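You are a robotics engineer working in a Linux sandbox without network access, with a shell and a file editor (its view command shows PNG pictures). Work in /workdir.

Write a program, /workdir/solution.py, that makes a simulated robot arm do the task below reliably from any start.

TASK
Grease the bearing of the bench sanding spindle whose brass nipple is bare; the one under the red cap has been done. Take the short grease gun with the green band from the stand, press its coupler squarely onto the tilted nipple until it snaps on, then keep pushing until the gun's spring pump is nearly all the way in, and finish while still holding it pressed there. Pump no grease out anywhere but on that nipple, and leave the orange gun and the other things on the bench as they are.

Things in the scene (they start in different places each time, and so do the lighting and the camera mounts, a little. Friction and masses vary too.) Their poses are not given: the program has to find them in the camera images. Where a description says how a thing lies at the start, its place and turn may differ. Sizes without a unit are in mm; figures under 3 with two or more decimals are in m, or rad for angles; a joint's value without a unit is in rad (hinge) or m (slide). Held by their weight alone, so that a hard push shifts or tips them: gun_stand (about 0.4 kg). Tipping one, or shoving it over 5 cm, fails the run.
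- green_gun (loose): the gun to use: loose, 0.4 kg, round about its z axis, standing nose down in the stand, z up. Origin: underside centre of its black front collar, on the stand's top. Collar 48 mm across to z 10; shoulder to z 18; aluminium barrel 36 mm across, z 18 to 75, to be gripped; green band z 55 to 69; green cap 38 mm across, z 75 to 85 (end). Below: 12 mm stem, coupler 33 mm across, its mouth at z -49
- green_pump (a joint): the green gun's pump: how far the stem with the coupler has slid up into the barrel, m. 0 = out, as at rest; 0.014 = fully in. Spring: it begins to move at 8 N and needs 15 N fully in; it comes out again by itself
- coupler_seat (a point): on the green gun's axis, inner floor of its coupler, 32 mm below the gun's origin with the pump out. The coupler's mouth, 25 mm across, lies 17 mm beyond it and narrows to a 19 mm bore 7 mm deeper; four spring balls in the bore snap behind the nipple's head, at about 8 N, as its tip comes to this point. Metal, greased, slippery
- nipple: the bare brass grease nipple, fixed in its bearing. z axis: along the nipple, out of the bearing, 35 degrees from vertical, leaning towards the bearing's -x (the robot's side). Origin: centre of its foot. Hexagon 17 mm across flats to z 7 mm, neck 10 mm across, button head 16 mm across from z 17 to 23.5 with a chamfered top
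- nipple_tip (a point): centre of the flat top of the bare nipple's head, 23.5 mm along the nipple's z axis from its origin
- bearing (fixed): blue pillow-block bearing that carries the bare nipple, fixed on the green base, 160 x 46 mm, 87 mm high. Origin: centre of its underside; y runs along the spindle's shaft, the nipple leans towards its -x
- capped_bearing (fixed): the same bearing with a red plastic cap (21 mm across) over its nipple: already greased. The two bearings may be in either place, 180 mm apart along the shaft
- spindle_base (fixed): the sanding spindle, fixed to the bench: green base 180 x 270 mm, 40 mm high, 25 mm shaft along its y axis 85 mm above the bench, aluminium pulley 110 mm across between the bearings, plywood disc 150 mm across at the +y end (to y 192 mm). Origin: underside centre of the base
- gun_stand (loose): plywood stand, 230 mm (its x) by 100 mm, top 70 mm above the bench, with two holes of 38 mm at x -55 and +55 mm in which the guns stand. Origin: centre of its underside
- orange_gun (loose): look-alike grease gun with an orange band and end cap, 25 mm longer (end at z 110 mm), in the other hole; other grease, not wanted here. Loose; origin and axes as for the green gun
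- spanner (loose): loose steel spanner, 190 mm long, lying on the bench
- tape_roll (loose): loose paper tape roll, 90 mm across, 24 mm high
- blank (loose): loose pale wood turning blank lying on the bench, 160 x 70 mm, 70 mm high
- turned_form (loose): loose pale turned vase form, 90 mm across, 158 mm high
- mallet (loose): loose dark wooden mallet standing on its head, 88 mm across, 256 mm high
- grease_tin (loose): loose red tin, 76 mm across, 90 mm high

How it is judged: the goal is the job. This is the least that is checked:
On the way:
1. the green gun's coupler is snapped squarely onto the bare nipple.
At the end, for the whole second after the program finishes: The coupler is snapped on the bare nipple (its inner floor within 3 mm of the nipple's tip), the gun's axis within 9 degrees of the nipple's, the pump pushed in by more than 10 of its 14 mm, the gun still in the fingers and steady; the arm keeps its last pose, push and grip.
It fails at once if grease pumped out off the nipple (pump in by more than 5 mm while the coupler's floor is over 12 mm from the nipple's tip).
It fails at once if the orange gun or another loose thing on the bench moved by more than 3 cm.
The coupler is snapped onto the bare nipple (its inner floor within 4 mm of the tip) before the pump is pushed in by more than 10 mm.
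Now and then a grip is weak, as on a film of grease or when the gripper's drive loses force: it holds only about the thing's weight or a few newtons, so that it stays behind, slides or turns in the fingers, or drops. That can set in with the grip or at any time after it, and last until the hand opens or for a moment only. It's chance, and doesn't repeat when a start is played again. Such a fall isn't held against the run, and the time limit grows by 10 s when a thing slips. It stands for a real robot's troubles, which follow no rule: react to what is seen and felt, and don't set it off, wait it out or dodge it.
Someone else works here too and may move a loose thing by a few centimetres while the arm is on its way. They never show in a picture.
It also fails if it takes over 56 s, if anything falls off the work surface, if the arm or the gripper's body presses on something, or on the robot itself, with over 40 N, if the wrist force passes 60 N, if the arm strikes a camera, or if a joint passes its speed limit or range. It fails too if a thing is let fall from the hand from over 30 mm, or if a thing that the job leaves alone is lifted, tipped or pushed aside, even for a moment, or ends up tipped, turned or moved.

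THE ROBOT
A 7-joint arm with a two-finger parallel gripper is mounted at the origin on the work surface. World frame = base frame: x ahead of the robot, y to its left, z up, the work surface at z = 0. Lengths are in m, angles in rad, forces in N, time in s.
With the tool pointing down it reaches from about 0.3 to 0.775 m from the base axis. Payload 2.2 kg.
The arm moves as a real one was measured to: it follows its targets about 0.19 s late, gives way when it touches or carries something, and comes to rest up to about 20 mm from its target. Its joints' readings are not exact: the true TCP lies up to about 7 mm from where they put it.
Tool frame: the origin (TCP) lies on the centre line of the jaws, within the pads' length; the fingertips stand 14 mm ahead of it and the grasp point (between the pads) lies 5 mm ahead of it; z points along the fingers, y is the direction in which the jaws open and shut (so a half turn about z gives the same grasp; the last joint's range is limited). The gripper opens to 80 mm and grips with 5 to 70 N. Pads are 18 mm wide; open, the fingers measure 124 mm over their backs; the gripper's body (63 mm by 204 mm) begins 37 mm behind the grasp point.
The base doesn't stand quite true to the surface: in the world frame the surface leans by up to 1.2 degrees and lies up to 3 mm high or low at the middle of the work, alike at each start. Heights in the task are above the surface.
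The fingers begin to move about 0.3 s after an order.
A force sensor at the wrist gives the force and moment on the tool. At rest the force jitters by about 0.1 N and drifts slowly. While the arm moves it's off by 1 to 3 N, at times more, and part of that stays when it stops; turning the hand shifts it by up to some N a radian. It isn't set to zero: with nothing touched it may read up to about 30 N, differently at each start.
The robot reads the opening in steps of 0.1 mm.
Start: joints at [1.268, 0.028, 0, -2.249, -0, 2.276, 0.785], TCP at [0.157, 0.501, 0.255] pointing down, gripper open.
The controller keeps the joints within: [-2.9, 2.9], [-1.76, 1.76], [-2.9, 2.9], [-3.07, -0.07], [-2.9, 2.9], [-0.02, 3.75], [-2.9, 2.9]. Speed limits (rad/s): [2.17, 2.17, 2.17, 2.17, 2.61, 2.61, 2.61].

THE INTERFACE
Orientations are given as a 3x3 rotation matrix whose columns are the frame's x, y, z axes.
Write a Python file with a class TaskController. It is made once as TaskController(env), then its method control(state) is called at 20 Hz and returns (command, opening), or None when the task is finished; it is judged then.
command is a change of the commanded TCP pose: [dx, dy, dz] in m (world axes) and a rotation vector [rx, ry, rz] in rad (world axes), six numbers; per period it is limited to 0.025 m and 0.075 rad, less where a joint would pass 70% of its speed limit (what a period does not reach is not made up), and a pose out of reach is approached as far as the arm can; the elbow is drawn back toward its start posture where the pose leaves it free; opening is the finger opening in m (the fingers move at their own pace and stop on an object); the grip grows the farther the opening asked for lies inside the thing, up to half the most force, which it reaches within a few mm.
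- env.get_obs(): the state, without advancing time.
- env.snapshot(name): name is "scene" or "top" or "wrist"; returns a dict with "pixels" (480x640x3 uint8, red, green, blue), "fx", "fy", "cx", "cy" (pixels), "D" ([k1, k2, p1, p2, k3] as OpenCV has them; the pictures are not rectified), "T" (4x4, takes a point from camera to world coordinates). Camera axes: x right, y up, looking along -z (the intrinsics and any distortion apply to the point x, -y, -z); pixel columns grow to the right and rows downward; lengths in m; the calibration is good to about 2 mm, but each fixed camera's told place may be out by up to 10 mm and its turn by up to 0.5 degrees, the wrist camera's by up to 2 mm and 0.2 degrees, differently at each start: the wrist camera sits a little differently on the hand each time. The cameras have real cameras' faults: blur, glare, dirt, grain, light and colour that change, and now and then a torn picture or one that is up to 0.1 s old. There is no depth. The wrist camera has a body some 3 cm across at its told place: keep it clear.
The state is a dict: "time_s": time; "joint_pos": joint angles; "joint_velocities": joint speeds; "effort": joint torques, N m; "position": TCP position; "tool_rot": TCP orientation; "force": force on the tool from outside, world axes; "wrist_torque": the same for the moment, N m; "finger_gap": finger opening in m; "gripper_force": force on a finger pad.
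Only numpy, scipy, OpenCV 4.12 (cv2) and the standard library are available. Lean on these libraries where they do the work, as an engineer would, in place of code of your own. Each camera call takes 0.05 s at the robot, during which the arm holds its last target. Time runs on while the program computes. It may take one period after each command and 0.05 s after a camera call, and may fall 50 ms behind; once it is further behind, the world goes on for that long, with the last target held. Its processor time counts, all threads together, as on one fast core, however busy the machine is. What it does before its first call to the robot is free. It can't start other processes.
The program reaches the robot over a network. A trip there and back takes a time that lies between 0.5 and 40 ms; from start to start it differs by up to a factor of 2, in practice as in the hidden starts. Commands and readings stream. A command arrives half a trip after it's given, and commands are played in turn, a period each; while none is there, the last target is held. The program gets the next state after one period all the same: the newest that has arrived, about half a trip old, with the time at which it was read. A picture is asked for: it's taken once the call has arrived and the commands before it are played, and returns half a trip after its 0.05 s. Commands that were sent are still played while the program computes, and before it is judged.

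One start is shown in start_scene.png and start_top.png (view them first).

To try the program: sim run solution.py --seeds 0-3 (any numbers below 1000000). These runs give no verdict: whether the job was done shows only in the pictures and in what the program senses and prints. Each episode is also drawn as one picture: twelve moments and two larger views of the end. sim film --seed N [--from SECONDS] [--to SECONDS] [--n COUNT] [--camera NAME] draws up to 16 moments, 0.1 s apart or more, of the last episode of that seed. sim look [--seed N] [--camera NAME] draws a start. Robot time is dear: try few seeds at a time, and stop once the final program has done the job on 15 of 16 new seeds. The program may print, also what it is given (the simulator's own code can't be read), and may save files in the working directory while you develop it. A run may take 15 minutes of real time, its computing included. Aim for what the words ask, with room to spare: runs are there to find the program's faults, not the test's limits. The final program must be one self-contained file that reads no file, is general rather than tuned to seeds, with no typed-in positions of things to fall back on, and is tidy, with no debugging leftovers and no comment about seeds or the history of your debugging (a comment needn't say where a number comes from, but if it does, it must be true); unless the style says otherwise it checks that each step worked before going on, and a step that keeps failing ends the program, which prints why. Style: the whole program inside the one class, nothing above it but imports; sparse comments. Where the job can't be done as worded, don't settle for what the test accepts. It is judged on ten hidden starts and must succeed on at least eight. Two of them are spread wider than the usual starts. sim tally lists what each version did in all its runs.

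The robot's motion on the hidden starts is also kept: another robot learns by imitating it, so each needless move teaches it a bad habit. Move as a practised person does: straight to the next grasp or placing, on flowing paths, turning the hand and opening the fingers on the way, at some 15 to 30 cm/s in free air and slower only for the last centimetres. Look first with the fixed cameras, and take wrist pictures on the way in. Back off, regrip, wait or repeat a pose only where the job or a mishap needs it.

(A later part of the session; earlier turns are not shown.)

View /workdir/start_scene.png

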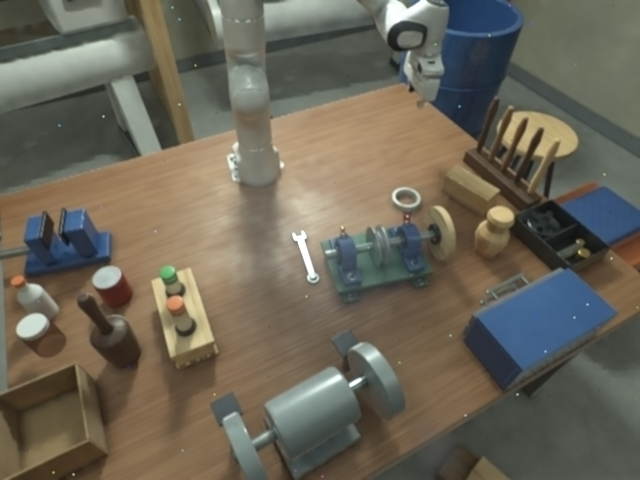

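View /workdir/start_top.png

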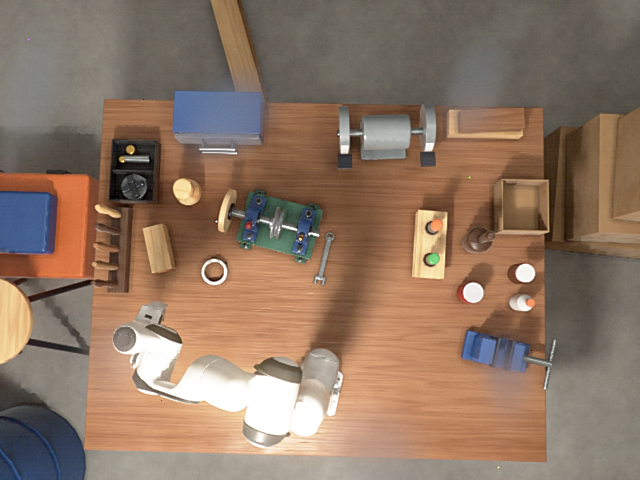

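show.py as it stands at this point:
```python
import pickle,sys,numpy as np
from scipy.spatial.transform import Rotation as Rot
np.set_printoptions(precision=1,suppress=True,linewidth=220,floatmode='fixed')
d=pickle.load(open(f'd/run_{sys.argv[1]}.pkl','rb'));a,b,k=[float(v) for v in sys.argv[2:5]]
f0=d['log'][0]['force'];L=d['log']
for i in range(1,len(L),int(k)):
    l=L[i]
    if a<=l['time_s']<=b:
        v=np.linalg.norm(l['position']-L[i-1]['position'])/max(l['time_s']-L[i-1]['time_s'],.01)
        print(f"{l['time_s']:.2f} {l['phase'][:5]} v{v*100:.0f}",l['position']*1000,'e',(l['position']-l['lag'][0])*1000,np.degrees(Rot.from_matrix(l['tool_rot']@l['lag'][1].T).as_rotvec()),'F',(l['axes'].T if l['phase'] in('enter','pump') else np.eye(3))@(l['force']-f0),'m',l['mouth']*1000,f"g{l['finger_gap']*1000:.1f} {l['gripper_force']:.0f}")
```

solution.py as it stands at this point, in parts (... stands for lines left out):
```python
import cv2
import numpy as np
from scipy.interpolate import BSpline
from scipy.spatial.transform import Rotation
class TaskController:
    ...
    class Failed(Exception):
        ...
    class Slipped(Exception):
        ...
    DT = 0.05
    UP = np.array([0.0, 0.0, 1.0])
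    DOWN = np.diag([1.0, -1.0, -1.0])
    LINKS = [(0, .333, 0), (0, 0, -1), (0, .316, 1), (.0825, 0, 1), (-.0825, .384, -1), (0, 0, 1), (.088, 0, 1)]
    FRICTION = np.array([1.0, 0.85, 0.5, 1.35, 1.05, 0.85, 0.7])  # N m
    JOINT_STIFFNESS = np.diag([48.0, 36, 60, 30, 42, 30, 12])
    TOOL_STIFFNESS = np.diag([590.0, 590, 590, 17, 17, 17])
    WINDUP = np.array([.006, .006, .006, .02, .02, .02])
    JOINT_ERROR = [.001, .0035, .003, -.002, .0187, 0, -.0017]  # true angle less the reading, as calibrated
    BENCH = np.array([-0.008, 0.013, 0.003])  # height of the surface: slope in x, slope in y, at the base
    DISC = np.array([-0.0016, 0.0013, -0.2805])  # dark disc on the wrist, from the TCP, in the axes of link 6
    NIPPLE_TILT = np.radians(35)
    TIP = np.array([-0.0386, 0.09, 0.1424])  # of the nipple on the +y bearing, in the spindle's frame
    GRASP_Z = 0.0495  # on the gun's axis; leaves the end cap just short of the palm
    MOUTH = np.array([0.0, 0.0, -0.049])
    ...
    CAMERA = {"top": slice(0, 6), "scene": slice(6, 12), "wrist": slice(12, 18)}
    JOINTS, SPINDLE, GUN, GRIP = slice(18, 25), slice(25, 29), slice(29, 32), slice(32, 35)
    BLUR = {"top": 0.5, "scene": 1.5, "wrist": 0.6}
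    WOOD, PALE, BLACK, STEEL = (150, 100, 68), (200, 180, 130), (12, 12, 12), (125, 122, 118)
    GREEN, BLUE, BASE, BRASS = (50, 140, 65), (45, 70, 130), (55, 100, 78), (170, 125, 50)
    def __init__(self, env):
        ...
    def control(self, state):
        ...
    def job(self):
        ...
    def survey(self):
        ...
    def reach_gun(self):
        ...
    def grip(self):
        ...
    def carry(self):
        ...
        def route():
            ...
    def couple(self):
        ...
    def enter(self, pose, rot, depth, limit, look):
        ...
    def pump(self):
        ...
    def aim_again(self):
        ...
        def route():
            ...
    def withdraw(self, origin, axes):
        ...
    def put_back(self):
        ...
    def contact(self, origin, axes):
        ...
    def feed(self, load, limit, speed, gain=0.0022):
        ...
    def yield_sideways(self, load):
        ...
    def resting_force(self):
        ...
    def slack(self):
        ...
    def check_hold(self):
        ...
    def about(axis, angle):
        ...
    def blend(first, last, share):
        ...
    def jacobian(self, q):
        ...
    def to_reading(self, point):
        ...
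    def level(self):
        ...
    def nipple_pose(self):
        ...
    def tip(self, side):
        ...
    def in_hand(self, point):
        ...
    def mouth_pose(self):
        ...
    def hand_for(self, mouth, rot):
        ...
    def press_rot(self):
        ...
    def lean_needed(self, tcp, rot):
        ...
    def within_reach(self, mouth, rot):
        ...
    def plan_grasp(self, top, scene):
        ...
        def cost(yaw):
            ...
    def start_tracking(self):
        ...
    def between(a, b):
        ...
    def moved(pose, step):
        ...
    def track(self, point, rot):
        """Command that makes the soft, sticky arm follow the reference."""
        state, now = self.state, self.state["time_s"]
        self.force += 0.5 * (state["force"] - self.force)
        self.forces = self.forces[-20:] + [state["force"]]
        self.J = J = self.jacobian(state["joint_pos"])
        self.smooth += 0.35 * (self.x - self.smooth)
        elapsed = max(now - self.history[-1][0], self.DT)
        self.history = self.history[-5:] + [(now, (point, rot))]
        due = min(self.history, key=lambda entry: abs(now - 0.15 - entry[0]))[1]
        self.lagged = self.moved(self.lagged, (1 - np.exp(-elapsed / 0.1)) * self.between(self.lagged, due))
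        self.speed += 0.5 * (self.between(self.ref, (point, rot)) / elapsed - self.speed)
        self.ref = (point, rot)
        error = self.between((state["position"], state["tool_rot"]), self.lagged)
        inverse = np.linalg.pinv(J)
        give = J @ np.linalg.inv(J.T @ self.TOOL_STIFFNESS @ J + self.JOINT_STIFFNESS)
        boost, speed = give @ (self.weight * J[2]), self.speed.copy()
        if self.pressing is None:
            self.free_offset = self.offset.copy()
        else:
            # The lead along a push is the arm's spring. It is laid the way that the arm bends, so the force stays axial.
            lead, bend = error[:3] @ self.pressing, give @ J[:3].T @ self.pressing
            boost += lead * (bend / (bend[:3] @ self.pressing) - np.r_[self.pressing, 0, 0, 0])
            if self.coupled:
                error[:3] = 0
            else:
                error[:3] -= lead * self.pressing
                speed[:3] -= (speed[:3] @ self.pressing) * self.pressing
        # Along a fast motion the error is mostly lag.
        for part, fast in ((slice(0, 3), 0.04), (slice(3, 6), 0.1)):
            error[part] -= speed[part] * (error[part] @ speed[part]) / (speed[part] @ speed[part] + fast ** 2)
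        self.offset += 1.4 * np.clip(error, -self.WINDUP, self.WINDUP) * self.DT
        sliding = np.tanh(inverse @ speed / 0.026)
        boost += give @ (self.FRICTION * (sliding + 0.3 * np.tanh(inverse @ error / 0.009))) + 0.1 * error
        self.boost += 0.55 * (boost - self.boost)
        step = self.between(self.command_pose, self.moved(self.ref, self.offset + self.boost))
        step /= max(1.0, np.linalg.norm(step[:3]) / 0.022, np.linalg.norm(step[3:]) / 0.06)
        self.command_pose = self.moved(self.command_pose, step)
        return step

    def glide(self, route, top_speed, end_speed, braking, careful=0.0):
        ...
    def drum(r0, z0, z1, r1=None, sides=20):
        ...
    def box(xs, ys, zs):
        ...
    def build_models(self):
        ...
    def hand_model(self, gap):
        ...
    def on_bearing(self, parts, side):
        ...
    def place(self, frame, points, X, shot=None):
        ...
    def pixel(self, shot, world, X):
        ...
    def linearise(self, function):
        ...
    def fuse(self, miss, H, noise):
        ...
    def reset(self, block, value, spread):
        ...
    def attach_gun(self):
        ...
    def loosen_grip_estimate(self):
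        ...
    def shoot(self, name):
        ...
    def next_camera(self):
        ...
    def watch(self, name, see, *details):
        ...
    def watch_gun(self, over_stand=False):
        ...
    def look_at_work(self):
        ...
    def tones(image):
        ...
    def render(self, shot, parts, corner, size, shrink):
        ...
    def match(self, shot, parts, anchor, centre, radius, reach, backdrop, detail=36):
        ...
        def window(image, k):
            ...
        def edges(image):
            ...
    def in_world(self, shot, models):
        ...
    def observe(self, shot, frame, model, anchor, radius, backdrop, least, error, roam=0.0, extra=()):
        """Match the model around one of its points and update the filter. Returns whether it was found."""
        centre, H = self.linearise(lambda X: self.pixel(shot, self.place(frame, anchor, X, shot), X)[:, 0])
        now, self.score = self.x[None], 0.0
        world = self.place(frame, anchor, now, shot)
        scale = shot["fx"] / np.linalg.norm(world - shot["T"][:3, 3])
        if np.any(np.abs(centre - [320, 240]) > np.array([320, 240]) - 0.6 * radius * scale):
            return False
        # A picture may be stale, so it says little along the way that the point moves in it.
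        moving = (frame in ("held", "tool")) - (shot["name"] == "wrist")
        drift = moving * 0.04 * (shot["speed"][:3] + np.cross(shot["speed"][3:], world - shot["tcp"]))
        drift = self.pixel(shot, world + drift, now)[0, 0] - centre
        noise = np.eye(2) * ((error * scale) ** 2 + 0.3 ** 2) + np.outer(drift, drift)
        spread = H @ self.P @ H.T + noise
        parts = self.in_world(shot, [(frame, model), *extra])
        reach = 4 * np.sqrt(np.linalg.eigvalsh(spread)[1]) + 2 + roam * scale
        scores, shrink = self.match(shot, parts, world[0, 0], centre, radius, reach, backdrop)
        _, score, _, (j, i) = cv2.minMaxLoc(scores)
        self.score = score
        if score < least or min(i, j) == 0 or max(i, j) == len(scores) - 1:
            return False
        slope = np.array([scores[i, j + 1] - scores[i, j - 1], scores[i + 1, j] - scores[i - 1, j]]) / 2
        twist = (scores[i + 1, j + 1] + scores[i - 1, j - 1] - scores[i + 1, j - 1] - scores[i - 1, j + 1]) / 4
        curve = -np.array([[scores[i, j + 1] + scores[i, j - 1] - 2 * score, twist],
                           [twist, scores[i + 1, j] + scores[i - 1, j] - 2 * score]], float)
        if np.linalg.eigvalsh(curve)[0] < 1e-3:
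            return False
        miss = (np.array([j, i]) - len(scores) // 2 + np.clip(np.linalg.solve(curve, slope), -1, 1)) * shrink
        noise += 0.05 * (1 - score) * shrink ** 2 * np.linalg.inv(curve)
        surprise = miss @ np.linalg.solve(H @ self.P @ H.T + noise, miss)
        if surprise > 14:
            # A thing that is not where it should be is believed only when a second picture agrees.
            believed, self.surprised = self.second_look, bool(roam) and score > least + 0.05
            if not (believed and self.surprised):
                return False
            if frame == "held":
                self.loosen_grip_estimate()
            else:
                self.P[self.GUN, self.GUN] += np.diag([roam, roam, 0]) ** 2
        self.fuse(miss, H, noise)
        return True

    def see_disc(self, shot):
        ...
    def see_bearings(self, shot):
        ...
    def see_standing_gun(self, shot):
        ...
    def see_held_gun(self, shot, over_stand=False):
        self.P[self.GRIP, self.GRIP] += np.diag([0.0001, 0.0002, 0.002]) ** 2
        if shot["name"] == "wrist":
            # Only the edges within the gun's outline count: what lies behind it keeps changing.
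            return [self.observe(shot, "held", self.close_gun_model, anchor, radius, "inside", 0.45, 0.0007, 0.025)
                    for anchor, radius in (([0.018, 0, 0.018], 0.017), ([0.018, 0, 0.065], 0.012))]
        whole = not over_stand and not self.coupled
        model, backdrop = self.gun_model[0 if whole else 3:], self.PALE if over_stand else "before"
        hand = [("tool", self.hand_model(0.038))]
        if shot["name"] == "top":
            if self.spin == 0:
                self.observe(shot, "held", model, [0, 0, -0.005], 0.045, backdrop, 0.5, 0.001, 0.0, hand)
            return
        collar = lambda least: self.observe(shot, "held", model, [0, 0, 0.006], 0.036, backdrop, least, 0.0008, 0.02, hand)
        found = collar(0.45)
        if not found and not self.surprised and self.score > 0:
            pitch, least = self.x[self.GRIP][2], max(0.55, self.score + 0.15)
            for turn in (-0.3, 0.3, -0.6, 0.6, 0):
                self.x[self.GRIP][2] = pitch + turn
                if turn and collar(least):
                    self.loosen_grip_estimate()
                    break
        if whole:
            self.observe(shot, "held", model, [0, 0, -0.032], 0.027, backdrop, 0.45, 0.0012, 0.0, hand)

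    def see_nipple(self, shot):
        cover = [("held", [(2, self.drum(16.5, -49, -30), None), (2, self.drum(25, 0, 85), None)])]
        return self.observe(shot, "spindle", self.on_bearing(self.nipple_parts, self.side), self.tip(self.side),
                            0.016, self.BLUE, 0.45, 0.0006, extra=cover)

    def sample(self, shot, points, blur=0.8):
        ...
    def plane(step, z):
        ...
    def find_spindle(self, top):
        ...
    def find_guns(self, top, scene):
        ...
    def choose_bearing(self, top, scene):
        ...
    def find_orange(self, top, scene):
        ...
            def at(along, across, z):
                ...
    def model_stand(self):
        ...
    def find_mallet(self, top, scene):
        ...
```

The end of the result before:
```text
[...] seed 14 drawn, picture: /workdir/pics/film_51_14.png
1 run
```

```bash
cd /workdir && export OMP_NUM_THREADS=1; python3 show.py 64f70w 5.5 20 3
```

View /workdir/pics/film_51_14.png

```text
5.53 reach v3 [ 624.4 -250.0  132.4] e [ 0.7  1.4 -3.2] [ 0.6 -0.2  0.1] F [-0.0 -0.0 -0.4] m [  14.1 -145.4  -87.6] g72.0 0
5.68 reach v3 [ 624.8 -249.8  128.0] e [ 0.9  1.4 -2.3] [ 0.4 -0.1  0.6] F [-0.2 -0.1 -0.1] m [  11.8 -145.6  -91.3] g72.0 0
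5.83 grip v2 [ 624.7 -249.9  124.3] e [ 0.8  1.3 -1.8] [ 0.2 -0.0  0.7] F [-0.1 -0.1 -0.1] m [   9.5 -145.8  -94.2] g72.0 0
5.98 grip v1 [ 624.4 -250.0  121.7] e [ 0.4  1.1 -1.9] [0.0 0.2 0.4] F [0.4 0.3 1.8] m [   7.6 -145.9  -96.0] g72.0 0
6.13 grip v0 [ 624.7 -250.4  121.7] e [ 0.7  0.7 -1.3] [-0.2  0.3  0.2] F [-0.6  0.5  3.0] m [   7.6 -146.5  -96.0] g72.0 0
6.28 grip v0 [ 625.0 -250.6  121.7] e [ 1.0  0.4 -1.2] [-0.1  0.3  0.2] F [-0.5  1.0  2.9] m [   7.9 -146.8  -96.2] g61.9 0
6.43 grip v0 [ 624.9 -250.8  121.7] e [ 0.9  0.3 -2.0] [-0.0  0.3  0.3] F [0.2 0.4 1.3] m [   7.8 -146.8  -96.0] g47.2 0
6.58 grip v0 [ 624.7 -251.1  121.8] e [ 0.7 -0.1 -2.8] [-0.0  0.3  0.2] F [-2.8  1.9  2.8] m [   7.6 -147.0  -95.8] g37.1 2
6.73 carry v0 [ 624.7 -251.1  122.0] e [ 0.7 -0.0 -2.8] [0.0 0.3 0.1] F [-2.3  1.5  1.4] m [ -20.3 -146.8 -135.3] g36.4 35
6.88 carry v2 [ 624.8 -251.4  123.0] e [ 0.8 -0.3 -5.1] [-0.1  0.3  0.1] F [-1.0  0.6 -2.0] m [ -19.7 -147.3 -134.4] g36.4 35
7.03 carry v7 [ 626.6 -252.0  131.2] e [ 2.6 -0.9 -6.7] [-0.7 -0.0 -0.1] F [-0.8  0.8 -3.2] m [ -13.5 -149.3 -128.8] g36.4 35
7.25 carry v8 [ 627.0 -251.1  150.5] e [ 3.0 -0.0 -5.7] [-0.6 -0.2 -0.0] F [ 0.5  0.1 -3.6] m [  -1.6 -148.1 -113.5] g36.4 35
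7.47 carry v7 [ 625.3 -251.4  165.8] e [  1.3  -0.3 -12.8] [-0.3  0.0  0.0] F [-0.2  0.2 -4.5] m [   5.8 -147.0 -100.0] g36.4 35
7.62 carry v15 [ 625.9 -251.7  183.4] e [  1.8  -0.7 -13.1] [-0.2  0.3 -0.0] F [-0.9  0.9 -5.2] m [  15.8 -146.9  -85.6] g36.4 35
7.77 carry v21 [ 628.0 -251.7  211.7] e [  5.3  -0.8 -12.2] [-0.3  0.2 -0.5] F [-1.0  0.9 -5.0] m [  35.1 -147.6  -64.4] g36.4 35
7.92 carry v26 [ 628.2 -254.2  248.4] e [ 11.2  -3.7 -10.5] [-0.1  0.3 -1.2] F [ 0.3  1.0 -4.9] m [  60.2 -151.3  -36.9] g36.4 35
8.19 carry v18 [ 607.8 -258.5  309.6] e [ 25.7 -15.6  -6.2] [ 1.4  3.4 -5.5] F [ 0.6  0.3 -2.4] m [  90.2 -152.5   19.0] g36.4 35
8.34 carry v15 [ 592.0 -251.7  320.2] e [ 39.5 -18.2  -2.5] [ 1.9  4.2 -6.3] F [ 2.4  0.1 -2.8] m [  92.5 -142.6   32.4] g36.4 35
8.68 carry v16 [ 531.0 -227.4  320.2] e [ 48.1 -16.6   5.8] [ 2.3  6.5 -7.8] F [ 0.8 -0.5 -3.8] m [  62.8 -103.1   58.5] g36.4 35
9.02 carry v18 [ 476.8 -207.6  308.6] e [ 40.1 -24.7  11.8] [ 1.0  5.3 -5.8] F [-0.7  1.2 -4.4] m [ 26.6 -72.5  64.9] g36.4 35
9.28 carry v15 [ 449.7 -185.3  297.2] e [ 14.3 -16.1  10.7] [-0.3  2.8 -3.4] F [-1.3  0.3 -3.2] m [  7.8 -44.5  61.3] g36.4 35
9.61 carry v5 [ 445.7 -161.9  282.7] e [ 4.4 -3.3  8.8] [-0.3  2.1 -2.1] F [-0.5  0.5 -3.6] m [  2.3 -15.2  47.9] g36.4 35
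9.82 carry v7 [ 450.9 -154.8  273.7] e [ 5.2 -2.5  7.5] [-0.1  1.8 -1.8] F [ 0.5  0.2 -4.1] m [ 3.2 -8.4 37.0] g36.4 35
10.04 carry v6 [ 455.9 -147.8  262.5] e [ 5.3 -0.1  3.9] [-0.2  1.8 -1.5] F [ 0.0  0.3 -4.5] m [ 1.8 -3.8 24.1] g36.4 35
10.19 carry v4 [ 457.1 -145.4  255.9] e [3.6 0.5 1.6] [-0.2  1.8 -1.5] F [ 0.0  0.3 -4.2] m [-0.7 -2.0 17.7] g36.4 35
10.34 enter v3 [ 458.1 -144.2  250.7] e [ 2.1  0.6 -0.3] [-0.1  1.8 -1.2] F [-2.0  0.1 -3.5] m [-2.4 -0.8 12.7] g36.4 35
10.49 enter v2 [ 460.0 -144.1  247.8] e [ 1.9 -0.0 -0.5] [ 0.1  1.6 -0.9] F [-2.1 -0.3 -3.3] m [-2.2 -0.8  9.2] g36.4 35
10.70 enter v2 [ 462.4 -144.3  245.0] e [ 1.8 -1.0  0.4] [ 0.0  1.3 -0.7] F [-2.0  0.1 -3.2] m [-1.4 -3.0  5.8] g36.4 35
10.85 enter v2 [ 463.6 -144.0  243.0] e [ 1.4 -1.1  0.5] [-0.2  1.1 -0.7] F [-1.8  0.5 -3.4] m [-1.4 -3.2  3.5] g36.4 35
11.00 enter v2 [ 464.7 -145.0  240.8] e [ 1.1 -2.5  0.1] [-0.3  1.0 -0.7] F [-1.7  0.3 -3.3] m [-1.9 -4.7  1.3] g36.4 35
11.21 enter v1 [ 466.0 -145.2  238.4] e [ 0.8 -3.2  0.1] [-0.5  0.7 -0.7] F [-1.8  0.2 -3.0] m [-1.8 -5.8 -1.4] g36.4 35
11.36 enter v2 [ 467.1 -143.5  237.8] e [ 1.1 -1.8  0.7] [-0.3  0.6 -0.4] F [-1.5  0.0 -2.8] m [-0.5 -3.5 -2.8] g36.4 35
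11.57 enter v1 [ 468.4 -142.9  235.9] e [ 0.8 -1.7  1.2] [-0.1  0.3 -0.3] F [-1.3 -0.1 -2.6] m [ 0.1 -2.2 -5.1] g36.4 35
11.72 enter v1 [ 469.3 -142.8  234.8] e [ 0.6 -1.9  1.6] [-0.1  0.2 -0.3] F [-1.2 -0.1 -2.2] m [ 0.4 -2.3 -6.6] g36.4 35
11.87 enter v1 [ 470.7 -142.0  233.8] e [ 0.6 -1.4  2.7] [ 0.1 -0.1 -0.2] F [-1.2  0.6 -1.5] m [ 1.7 -1.6 -8.3] g36.4 35
12.08 enter v2 [ 472.2 -142.1  231.8] e [-0.4 -2.3  4.3] [ 0.1 -0.3 -0.1] F [-1.8 -0.1 -0.3] m [  2.3  -2.1 -10.8] g36.4 35
12.23 enter v3 [ 472.8 -141.1  228.5] e [ 0.4 -1.2  0.7] [ 0.2 -0.0  0.0] F [-2.0  1.0 -4.9] m [  0.5  -1.1 -13.9] g36.4 35
12.38 enter v1 [ 473.2 -139.2  227.7] e [ 1.3  0.8 -0.8] [0.0 0.2 0.4] F [-0.9  0.3 -5.4] m [  0.3   0.9 -15.2] g36.4 35
12.60 enter v0 [ 473.3 -138.6  227.1] e [-0.6  0.9  1.4] [0.0 0.2 0.4] F [-0.6 -0.1 -3.6] m [  0.0   1.5 -15.7] g36.4 35
12.75 enter v0 [ 473.3 -138.6  226.9] e [-1.9  0.5  3.0] [0.1 0.2 0.3] F [-0.9 -0.1 -1.1] m [ -0.1   1.5 -15.9] g36.4 35
12.97 enter v0 [ 473.5 -138.7  226.8] e [-4.3 -0.3  6.5] [ 0.3  0.2 -0.0] F [-1.7  0.3  1.7] m [  0.2   1.1 -16.4] g36.4 35
13.12 enter v1 [ 473.8 -138.0  225.9] e [-4.9  0.1  6.7] [ 0.3  0.3 -0.0] F [-1.4  0.4  1.5] m [ -0.1   1.7 -17.5] g36.4 35
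13.27 enter v1 [ 474.1 -136.9  224.9] e [-4.9  1.1  6.2] [0.2 0.4 0.1] F [-1.4  0.2  1.2] m [ -0.5   2.8 -18.6] g36.4 35
13.47 enter v0 [ 474.8 -136.4  224.2] e [-4.6  1.4  6.2] [0.2 0.4 0.1] F [-1.6  0.2  1.5] m [ -0.3   2.7 -19.6] g36.4 35
13.62 enter v1 [ 475.2 -136.6  223.9] e [-4.4  1.0  6.2] [0.2 0.4 0.0] F [-1.6  0.2  1.4] m [ -0.2   2.2 -20.0] g36.4 35
13.78 enter v1 [ 475.6 -137.3  223.4] e [-4.3  0.1  6.3] [ 0.1  0.4 -0.2] F [-1.6  0.1  1.5] m [ -0.3   1.3 -20.4] g36.4 35
13.98 enter v0 [ 476.1 -137.2  222.8] e [-4.3  0.1  6.2] [ 0.3  0.4 -0.4] F [-1.5  0.3  1.5] m [ -0.2   1.3 -21.2] g36.4 35
14.13 enter v0 [ 476.2 -137.0  222.4] e [-4.3  0.2  6.2] [ 0.3  0.3 -0.4] F [-1.5  0.1  1.4] m [ -0.0   1.5 -21.6] g36.4 35
14.34 enter v0 [ 476.5 -137.2  221.9] e [-4.4 -0.1  6.2] [ 0.2  0.2 -0.3] F [-1.6  0.3  1.2] m [  0.0   0.8 -22.0] g36.4 35
14.49 enter v0 [ 476.8 -137.3  221.5] e [-4.4 -0.4  6.3] [ 0.1  0.2 -0.2] F [-1.7  0.3  1.4] m [ -0.0   0.4 -22.3] g36.4 35
14.64 enter v0 [ 477.0 -137.0  221.0] e [-4.5 -0.4  6.4] [ 0.1  0.2 -0.2] F [-1.6  0.1  1.5] m [ -0.1   0.6 -22.8] g36.4 35
14.86 pump v0 [ 477.5 -136.9  220.2] e [-4.7 -0.6  6.7] [ 0.1  0.2 -0.1] F [-1.6  0.1  1.4] m [ -0.1   0.6 -22.8] g36.4 35
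15.01 pump v2 [ 479.5 -136.6  218.8] e [-4.2 -0.6  7.4] [-0.1 -0.3  0.1] F [-1.7  0.1  2.6] m [  1.6   0.4 -24.8] g36.4 35
15.22 pump v3 [ 483.9 -136.4  212.8] e [-2.6 -1.1  5.6] [-0.2 -0.1  0.3] F [-1.9  0.8  2.2] m [  1.3  -1.2 -31.9] g36.4 35
15.38 pump v2 [ 485.5 -137.8  211.2] e [-2.6 -2.9  6.2] [-0.3 -0.1 -0.0] F [-2.6  0.0  5.9] m [  1.3  -3.3 -33.9] g36.4 35
15.53 pump v1 [ 486.1 -140.1  210.4] e [-3.8 -5.8  8.2] [-0.4 -0.4 -0.3] F [-2.5 -0.3  6.3] m [  1.3  -6.1 -34.5] g36.4 35
15.68 pump v2 [ 487.4 -140.2  208.6] e [-4.5 -6.5  9.3] [-0.5 -0.4 -0.3] F [-2.9 -0.1  7.4] m [  1.1  -6.5 -36.7] g36.4 35
15.89 pump v1 [ 489.5 -139.7  206.0] e [-5.1 -6.7 10.9] [-0.6 -0.1 -0.2] F [-3.1  0.3  9.0] m [  0.9  -6.8 -39.9] g36.4 35
16.04 pump v1 [ 490.3 -139.6  204.8] e [-5.6 -7.1 11.6] [-0.6 -0.1 -0.3] F [-3.0  0.6 10.0] m [  0.8  -7.1 -41.3] g36.4 35
16.19 pump v1 [ 491.1 -139.6  203.8] e [-6.0 -7.4 12.4] [-0.7 -0.0 -0.3] F [-2.5  0.5 10.2] m [  0.7  -7.1 -42.6] g36.4 35
16.34 pump v1 [ 491.8 -139.4  202.7] e [-6.5 -7.6 13.1] [-0.7 -0.0 -0.2] F [-2.6  0.4 10.8] m [  0.6  -7.1 -43.8] g36.4 35
16.49 pump v1 [ 492.3 -139.2  201.9] e [-6.9 -7.7 13.8] [-0.7 -0.0 -0.2] F [-2.7  0.4 11.5] m [  0.6  -7.0 -44.8] g36.4 35
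16.64 pump v1 [ 492.9 -139.1  201.1] e [-7.4 -7.9 14.4] [-0.7  0.0 -0.2] F [-2.4  0.7 11.8] m [  0.6  -6.9 -45.8] g36.4 35
16.79 pump v1 [ 493.4 -139.0  200.2] e [-7.7 -8.0 14.9] [-0.6  0.0 -0.2] F [-2.4  0.3 12.3] m [  0.5  -6.9 -46.8] g36.4 35
17.00 pump v0 [ 493.3 -139.4  200.1] e [-8.1 -8.5 15.2] [-0.3  0.0 -0.2] F [-1.9 -0.1 12.5] m [  0.5  -7.0 -46.8] g36.4 35
17.15 pump v0 [ 493.2 -139.6  200.1] e [-8.2 -8.7 15.2] [-0.1  0.0 -0.2] F [-1.8 -0.3 12.4] m [  0.6  -6.8 -46.7] g36.4 35
17.30 pump v0 [ 493.1 -139.9  200.1] e [-8.3 -9.1 15.3] [ 0.1 -0.0 -0.3] F [-2.0 -0.1 12.2] m [  0.6  -6.7 -46.6] g36.4 35
```

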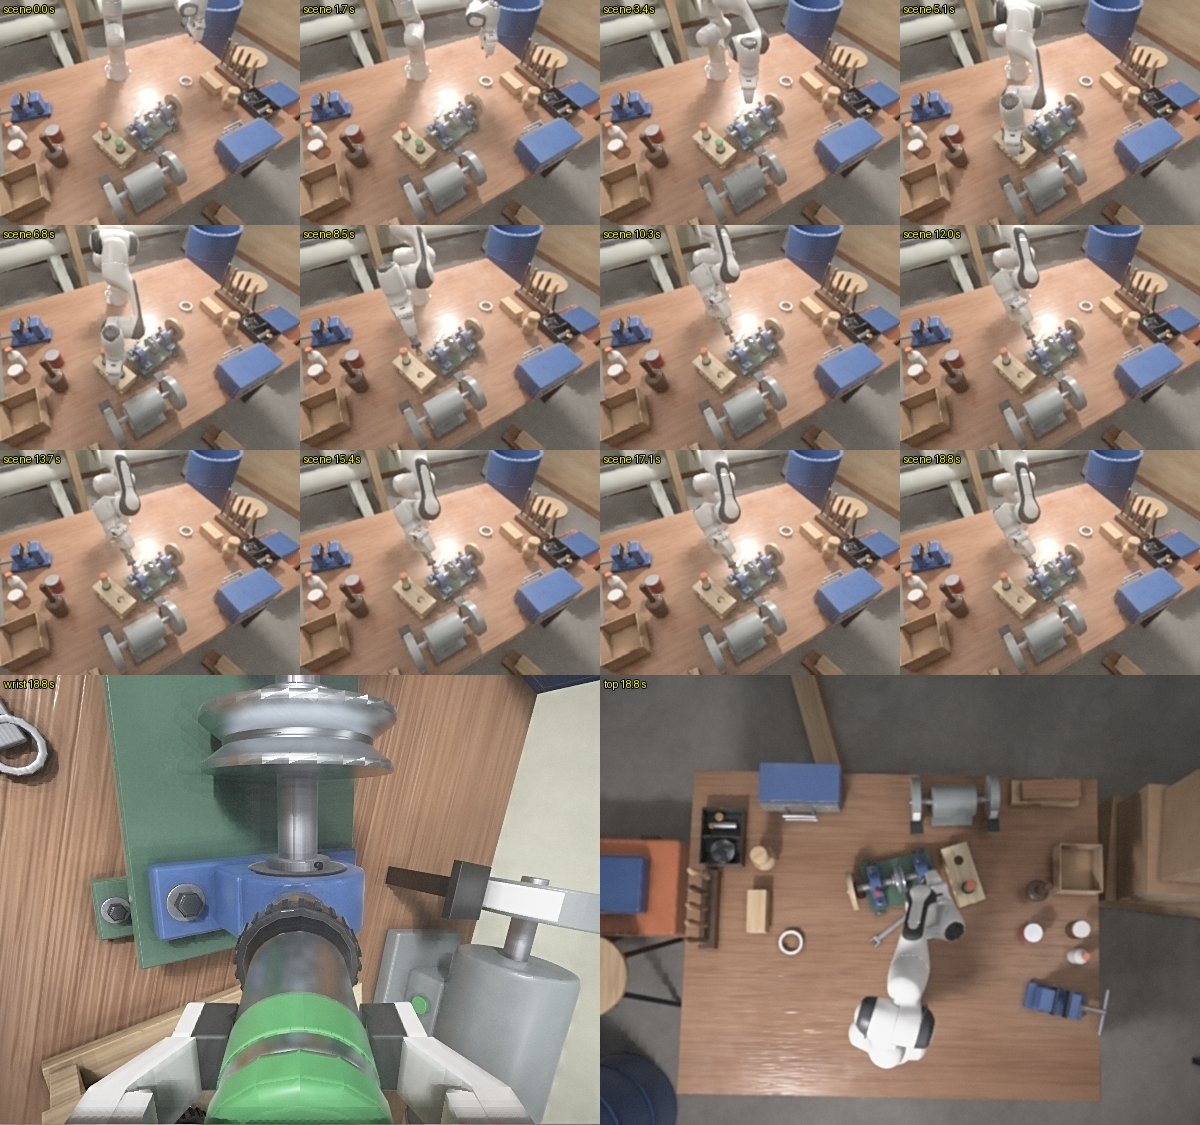

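```bash
cd /workdir && python3 - <<'E'
s=open('solution.py').read()
def rep(a,b):
    global s
    assert s.count(a)==1,(a,s.count(a)); s=s.replace(a,b)
rep("""            believed, self.surprised = self.second_look, bool(roam) and score > least + 0.05
            if not (believed and self.surprised):
                return False
""","""            credible = bool(roam) and score > least + 0.05
            self.surprised |= credible
            if not (credible and self.second_look):
                return False
""")
rep("""            return [self.observe(shot, "held", self.close_gun_model, anchor, radius, "inside", 0.45, 0.0007, 0.025)
                    for anchor, radius in (([0.018, 0, 0.018], 0.017), ([0.018, 0, 0.065], 0.012))]
""","""            part = lambda z, radius, least: self.observe(shot, "held", self.close_gun_model, [0.018, 0, z], radius,
                                                         "inside", least, 0.0007, 0.025)
            self.try_slips(lambda least: part(0.065, 0.012, least), [(0, 0.008, 0), (0, 0.016, 0)])
            part(0.018, 0.017, 0.45)
            return
""")
rep("""        collar = lambda least: self.observe(shot, "held", model, [0, 0, 0.006], 0.036, backdrop, least, 0.0008, 0.02, hand)
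        found = collar(0.45)
        if not found and not self.surprised and self.score > 0:
            pitch, least = self.x[self.GRIP][2], max(0.55, self.score + 0.15)
            for turn in (-0.3, 0.3, -0.6, 0.6, 0):
                self.x[self.GRIP][2] = pitch + turn
                if turn and collar(least):
                    self.loosen_grip_estimate()
                    break
        if whole:
            self.observe(shot, "held", model, [0, 0, -0.032], 0.027, backdrop, 0.45, 0.0012, 0.0, hand)
""","""        collar = lambda least: self.observe(shot, "held", model, [0, 0, 0.006], 0.036, backdrop, least, 0.0008, 0.02, hand)
        self.try_slips(collar, [(0, 0, turn) for turn in (-0.3, 0.3, -0.6, 0.6)])
        if whole:
            self.observe(shot, "held", model, [0, 0, -0.032], 0.027, backdrop, 0.45, 0.0012, 0.0, hand)

    def try_slips(self, see, slips):
        \"\"\"Where the held gun does not match as expected, try it as slid or turned in the fingers.\"\"\"
        if see(0.45) or self.surprised or self.score <= 0:
            return
        grip, least = self.x[self.GRIP].copy(), max(0.55, self.score + 0.15)
        for slip in slips:
            self.x[self.GRIP] = grip + slip
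            if see(least):
                self.loosen_grip_estimate()
                return
        self.x[self.GRIP] = grip
""")
rep("""            if self.coupled:
                error[:3] = 0
            else:
                error[:3] -= lead * self.pressing
                speed[:3] -= (speed[:3] @ self.pressing) * self.pressing
""","""            error[:3] -= lead * self.pressing
            if self.coupled:
                error[:3] *= max(0.0, 1 - 0.003 / (np.linalg.norm(error[:3]) + 1e-9))
            else:
                speed[:3] -= (speed[:3] @ self.pressing) * self.pressing
""")
open('solution.py','w').write(s)
E
cat replay.py; ls d/*.pkl; export OMP_NUM_THREADS=1; python3 simpress.py 2>&1 | tail -20
```

```text
import pickle,glob,numpy as np,sys,time
from multiprocessing import Pool
from solution import TaskController as TC
np.set_printoptions(precision=1,suppress=True,linewidth=220,floatmode='fixed')
class V(TC):
    def report(s,shot,frame,anchor,score,miss=None,sur=None):
        if miss is None:s.out.append(f"{shot['t']:.1f} {shot['name'][0]}{frame[:2]} {score:.2f}")
        else:s.out[-1]+=f" ({miss[0]*1000:.1f},{miss[1]*1000:.1f}) {sur:.0f}"
    def shoot(s,n):return s.q.pop(0)
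def rp(d,blind):
    c=V(None);c.out=[];L=d['log'];S=d['shots'];c.state=L[0];c.start_tracking();c.q=[dict(s) for s in S[:3]];c.survey();c.grasp_z=.0495;c.grasp_pitch=d['grasp_pitch'];gun=None
    g=next(l for l in L if l['phase']=='carry')
    def at(l):c.state=l;c.J=c.jacobian(l['joint_pos']);c.smooth=c.x.copy()
    for s in S[3:]:
        if s['phase'] not in('reach_gun','carry'):break
        if s['phase']=='carry' and gun is None:
            at(g);gun=g['tool_rot'].T@(c.to_reading(c.x[c.GUN]+[0,0,.05])-g['position']);c.attach_gun()
        at(L[min(s['k'],len(L)-1)])
        if blind and s['name']=='wrist':continue
        c.surprised=False
        if s['phase']=='reach_gun':c.see_disc(s) if s['name']=='top' else c.see_standing_gun(s)
        else:
            c.see_held_gun(s,c.state['position'][2]-g['position'][2]<.1 and np.linalg.norm(c.state['position']-g['position'])<.1)
            if s['name']=='wrist':c.see_nipple(s)
            if s['name']=='top':c.see_disc(s)
        c.second_look=c.surprised
    pp=[l for l in L if l['phase']=='pump'];t0=np.mean([l['force'] for l in L if l['phase']=='enter'][:4],0);F=np.array([(l['force']-t0)@l['axes'][:,2] for l in pp])
    k=np.where(F<5)[0][-1];k=k+np.argmax(F[k:]>10.5);at(pp[k]);tip,ax=c.nipple_pose()
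    return gun*1000,(ax.T@(c.mouth_pose()[0]-tip)+[0,0,.017+(np.mean(F[k-2:k+3])-8.3)/500])*1000,c.x[c.GRIP]*[1e3,1e3,57.3],c.out
def job(f):
    d=pickle.load(open(f,'rb'))
    try: a,b=rp(d,0),rp(d,1)
    except Exception as e: return f+repr(e)
    return f"{f[6:-4]} lit {d['shots'][2]['pixels'].mean():3.0f} gun {a[0]} blind-lit {b[0]-a[0]} seat {a[1]} blind {b[1]} grip {a[2]} {b[2]}"+('\n'+' | '.join(a[3]) if len(sys.argv)>1 else '')
if __name__=='__main__':
    with Pool(4) as p:
        for r in p.map(job,[f'd/run_{t}.pkl' for t in sys.argv[1:]] or sorted(glob.glob('d/run_*'))):print(r)
d/ex0.pkl
d/ex1.pkl
d/ex2.pkl
d/ex3.pkl
d/run_00a6c.pkl
d/run_1c4c0.pkl
d/run_35915.pkl
d/run_50ecd.pkl
d/run_5767f.pkl
d/run_64f70.pkl
d/run_64f70w.pkl
d/run_7a056.pkl
d/run_a54b3.pkl
d/start0.pkl
d/start1.pkl
d/start10.pkl
d/start11.pkl
d/start12.pkl
d/start13.pkl
d/start14.pkl
d/start15.pkl
d/start2.pkl
d/start3.pkl
d/start4.pkl
d/start5.pkl
d/start6.pkl
d/start7.pkl
d/start8.pkl
d/start9.pkl
0 [ 2.0 -2.0  0.0] t 11.0-14.2 peak 22 pump 14.0 rim 0.0 [ 2.1 -0.4 15.1] ang 0.1 1.5707963267948966
1 [ 2.0 -2.0  0.0] t 10.9-14.1 peak 20 pump 14.3 rim 0.0 [ 0.6 -1.7 19.3] ang 0.0 1.5707963267948966
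2 [ 2.0 -2.0  0.0] t 12.4-15.7 peak 18 pump 14.2 rim 0.0 [ 0.7 -0.9 17.8] ang 0.2 1.5707963267948966
3 [ 2.0 -2.0  0.0] t 10.1-12.5 peak 28 pump 14.3 rim 0.0 [ 0.4 -1.0 19.5] ang 0.3 1.5707963267948966
4 [ 2.0 -2.0  0.0] t 10.8-13.9 peak 19 pump 14.2 rim 0.0 [ 0.7 -1.1 18.4] ang 0.1 1.5707963267948966
5 [ 2.0 -2.0  0.0] t 10.4-13.3 peak 24 pump 14.5 rim 0.0 [-0.3 -0.6 22.6] ang 0.1 1.5707963267948966
6 [ 2.0 -2.0  0.0] t 10.1-12.8 peak 23 pump 14.1 rim 0.0 [ 1.0 -1.0 17.2] ang 0.9 0.0
7 [ 2.0 -2.0  0.0] t 11.2-14.7 peak 23 pump 14.4 rim 0.0 [ 0.7 -1.2 21.0] ang 0.1 1.5707963267948966
0 [9.0 0.0 2.0] t 10.9-17.3 peak 21 pump 14.2 rim 1.0 [ 0.5 -1.1 18.7] ang 0.1 1.5707963267948966
1 [ 4.9  7.6 -2.0] t 11.0-17.7 peak 22 pump 14.5 rim 1.0 [ 0.3 -0.8 22.3] ang 0.1 1.5707963267948966
2 [-3.7  8.2  2.0] t 12.2-20.0 peak 21 pump 14.3 rim 0.9 [-0.0  0.0 20.3] ang 0.1 1.5707963267948966
3 [-8.9  1.3 -2.0] t 10.2-16.1 peak 23 pump 14.3 rim 1.5 [-0.0  0.0 20.1] ang 0.1 1.5707963267948966
4 [-5.9 -6.8  2.0] t 10.6-15.9 peak 23 pump 14.3 rim 0.8 [-0.4 -0.7 20.3] ang 0.2 1.5707963267948966
5 [ 2.6 -8.6 -2.0] t 10.5-16.4 peak 25 pump 14.5 rim 1.8 [-1.3 -1.2 22.4] ang 0.3 1.5707963267948966
6 [ 8.6 -2.5  2.0] t 10.1-15.6 peak 21 pump 14.2 rim 2.3 [-0.4 -0.6 17.4] ang 0.0 0.0
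7 [ 6.8  5.9 -2.0] t 11.3-18.4 peak 22 pump 14.4 rim 1.1 [-0.0 -0.0 21.1] ang 0.0 1.5707963267948966
```

```bash
cd /workdir && export OMP_NUM_THREADS=1; python3 - <<'E'
s=open('replay.py').read()
a=s.index("    def report");b=s.index("    def shoot")
s=s[:a]+"""    def observe(s,shot,frame,*a,**k):
        r=super().observe(shot,frame,*a,**k);s.out.append(f"{shot['t']:.1f} {shot['name'][0]}{frame[:2]} {s.score:.2f}{'!' if s.surprised else ''}"+(f" G{(s.x[s.GRIP]*[1e3,1e3,57.3]).round(0)}" if r and frame=='held' else ''));return r
"""+s[b:]
open('replay.py','w').write(s)
E
python3 replay.py; python3 replay.py 64f70w 64f70 7a056
```

```text
00a6c lit  88 gun [ 0.0 -0.8  4.1] blind-lit [ 0.4 -0.1  0.1] seat [-0.5  0.1  0.1] blind [ 0.6  0.6 -0.8] grip [-0.4 48.4  0.3] [ 0.2 49.7  0.2]
1c4c0 lit   0 gun [-0.6 -1.1  4.2] blind-lit [0.0 0.0 0.0] seat [-2.3  0.5 -0.1] blind [-2.3  0.5 -0.1] grip [ 0.7 47.0  0.2] [ 0.7 47.0  0.2]
35915 lit 117 gun [ 0.4 -0.6  3.6] blind-lit [-1.2  0.1 -0.0] seat [-2.1 -1.1 -2.2] blind [-1.0 -2.1 -2.6] grip [ 0.4 48.1  0.1] [-0.5 48.3 -0.0]
50ecd lit   0 gun [-0.3 -0.8  4.5] blind-lit [0.0 0.0 0.0] seat [ 1.8 -1.0 -0.7] blind [ 1.8 -1.0 -0.7] grip [ 1.8 47.8  0.1] [ 1.8 47.8  0.1]
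5767f lit   0 gun [-0.3 -1.3  3.9] blind-lit [0.0 0.0 0.0] seat [-0.3 -0.6 -0.1] blind [-0.3 -0.6 -0.1] grip [ 0.2 48.7  0.3] [ 0.2 48.7  0.3]
64f70 lit  79 gun [-0.2 -0.5  3.4] blind-lit [ 0.2 -0.9  0.2] seat [ 1.0 -1.9 -2.2] blind [ 0.3 -2.4 -2.0] grip [-1.2 48.4  0.1] [-1.1 48.1  0.1]
64f70w lit  79 gun [-0.3 -0.5  3.7] blind-lit [-0.0 -0.4  0.1] seat [  1.9  -1.2 -17.4] blind [ 6.9 -4.8 -9.3] grip [-0.5 65.2 -0.8] [-4.5 55.8  0.4]
7a056 lit   2 gun [-0.4 -0.8  3.3] blind-lit [0.0 0.0 0.0] seat [-0.4 -0.5 -1.1] blind [-0.4 -0.5 -1.1] grip [ 0.9 47.7  0.3] [ 0.9 47.7  0.3]
a54b3 lit  89 gun [-0.6 -0.3  3.0] blind-lit [-0.3 -0.7  0.2] seat [0.1 1.1 0.8] blind [-0.4  0.6  0.4] grip [-1.3 47.4  0.2] [-1.3 48.3 -0.1]
64f70w lit  79 gun [-0.3 -0.5  3.7] blind-lit [-0.0 -0.4  0.1] seat [  1.9  -1.2 -17.4] blind [ 6.9 -4.8 -9.3] grip [-0.5 65.2 -0.8] [-4.5 55.8  0.4]
0.0 tto 0.70 | 0.0 tsp 0.64 | 0.0 tsp 0.60 | 0.0 tst 0.90 | 0.0 ssp 0.33 | 0.0 ssp 0.32 | 0.0 sst 0.61 | 3.0 tto 0.82 | 3.6 sst 0.64 | 3.9 wst 0.85 | 4.1 tto 0.86 | 4.2 wst 0.77 | 4.4 sst 0.63 | 4.5 wst 0.78 | 4.6 tto 0.82 | 4.8 wst 0.77 | 7.1 whe 0.35 | 7.1 whe 0.64 G[ 1.0 59.0  0.0] | 7.1 whe 0.54 G[ 1.0 58.0 -0.0] | 7.1 wsp 0.00 | 7.2 she 0.00 | 7.9 whe 0.52 G[ 1.0 63.0 -4.0] | 7.9 whe 0.61 G[ 1.0 63.0 -2.0] | 7.9 wsp 0.00 | 8.0 she 0.52 G[ 1.0 64.0 -2.0] | 8.0 she 0.49 G[ 0.0 65.0 -2.0] | 8.3 whe 0.65 G[ 0.0 65.0 -2.0] | 8.3 whe 0.50 G[ 0.0 65.0 -2.0] | 8.3 wsp 0.43 | 8.6 tto 0.78 | 8.7 whe 0.67 G[-0.0 65.0 -1.0] | 8.7 whe 0.36 | 8.7 wsp 0.62 | 8.8 she 0.64 G[-1.0 66.0 -1.0] | 8.8 she 0.71 G[-1.0 66.0 -1.0] | 8.8 she 0.54 G[-1.0 66.0 -1.0] | 8.8 she 0.65 G[-2.0 67.0 -1.0] | 9.0 whe 0.65 G[-2.0 67.0 -1.0] | 9.0 whe 0.41 | 9.0 wsp 0.68 | 9.2 tto 0.76 | 9.3 whe 0.72 G[-2.0 67.0 -1.0] | 9.3 whe 0.33 | 9.3 wsp 0.79 | 9.5 she 0.61 G[-1.0 66.0 -1.0] | 9.5 she 0.73 G[-1.0 65.0 -1.0] | 9.7 whe 0.68 G[-1.0 65.0 -1.0] | 9.7 whe 0.28 | 9.7 wsp 0.73 | 9.9 tto 0.76
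64f70 lit  79 gun [-0.2 -0.5  3.4] blind-lit [ 0.2 -0.9  0.2] seat [ 1.0 -1.9 -2.2] blind [ 0.3 -2.4 -2.0] grip [-1.2 48.4  0.1] [-1.1 48.1  0.1]
0.0 tto 0.70 | 0.0 tsp 0.64 | 0.0 tsp 0.60 | 0.0 tst 0.90 | 0.0 ssp 0.33 | 0.0 ssp 0.32 | 0.0 sst 0.61 | 3.0 tto 0.81 | 3.6 sst 0.64 | 3.8 wst 0.85 | 4.0 tto 0.88 | 4.2 wst 0.77 | 4.3 sst 0.62 | 4.4 wst 0.78 | 4.5 tto 0.82 | 4.7 wst 0.76 | 7.0 whe 0.76 G[-0.0 48.0  0.0] | 7.0 whe 0.49 G[-0.0 48.0  0.0] | 7.0 wsp 0.00 | 7.2 she 0.00 | 7.8 whe 0.73 G[-0.0 49.0  0.0] | 7.8 whe 0.44 | 7.8 wsp 0.00 | 7.9 she 0.00 | 7.9 she 0.50 G[-0.0 49.0  0.0] | 8.2 whe 0.53 G[-1.0 49.0  0.0] | 8.2 whe 0.37 | 8.2 wsp 0.43 | 8.4 tto 0.80 | 8.5 whe 0.54 G[-1.0 49.0  0.0] | 8.5 whe 0.35 | 8.5 wsp 0.64 | 8.7 she 0.47 G[-1.0 49.0  0.0] | 8.7 she 0.65 G[-1.0 49.0  0.0] | 8.8 whe 0.51 G[-2.0 49.0  0.0] | 8.8 whe 0.35 | 8.8 wsp 0.68 | 9.0 tto 0.76 | 9.1 whe 0.51 G[-2.0 49.0  0.0] | 9.1 whe 0.39 | 9.1 wsp 0.75 | 9.3 she 0.60 G[-1.0 49.0  0.0] | 9.3 she 0.70 G[-1.0 49.0  0.0] | 9.4 whe 0.47 G[-1.0 48.0  0.0] | 9.4 whe 0.44 | 9.4 wsp 0.39 | 9.6 tto 0.79
7a056 lit   2 gun [-0.4 -0.8  3.3] blind-lit [0.0 0.0 0.0] seat [-0.4 -0.5 -1.1] blind [-0.4 -0.5 -1.1] grip [ 0.9 47.7  0.3] [ 0.9 47.7  0.3]
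0.0 tto 0.80 | 0.0 tsp 0.68 | 0.0 tsp 0.57 | 0.0 tst 0.83 | 0.0 ssp 0.63 | 0.0 ssp 0.56 | 0.0 sst 0.43 | 2.8 tto 0.85 | 3.4 tto 0.83 | 3.7 sst 0.41 | 3.8 tto 0.85 | 4.0 sst 0.41 | 4.1 tto 0.81 | 4.2 sst 0.44 | 4.3 tto 0.80 | 4.5 sst 0.47 | 6.8 she 0.65 G[-0.0 48.0  0.0] | 7.0 she 0.69 G[ 0.0 48.0  0.0] | 7.6 she 0.73 G[ 0.0 48.0  0.0] | 7.6 she 0.69 G[ 0.0 48.0  0.0] | 8.3 tto 0.78 | 8.6 she 0.73 G[ 1.0 48.0  0.0] | 8.6 she 0.69 G[ 1.0 47.0  0.0] | 8.8 tto 0.65 | 8.9 she 0.59 G[ 1.0 48.0  0.0] | 8.9 she 0.44 | 9.1 tto 0.65 | 9.2 she 0.56 G[ 1.0 48.0  0.0] | 9.2 she 0.54 G[ 1.0 48.0  0.0] | 9.3 tto 0.65 | 9.4 she 0.57 G[ 1.0 48.0  0.0] | 9.4 she 0.29 | 9.6 tto 0.66 | 9.8 she 0.61 G[ 1.0 48.0  0.0] | 9.8 she 0.42 | 9.9 tto 0.68
```

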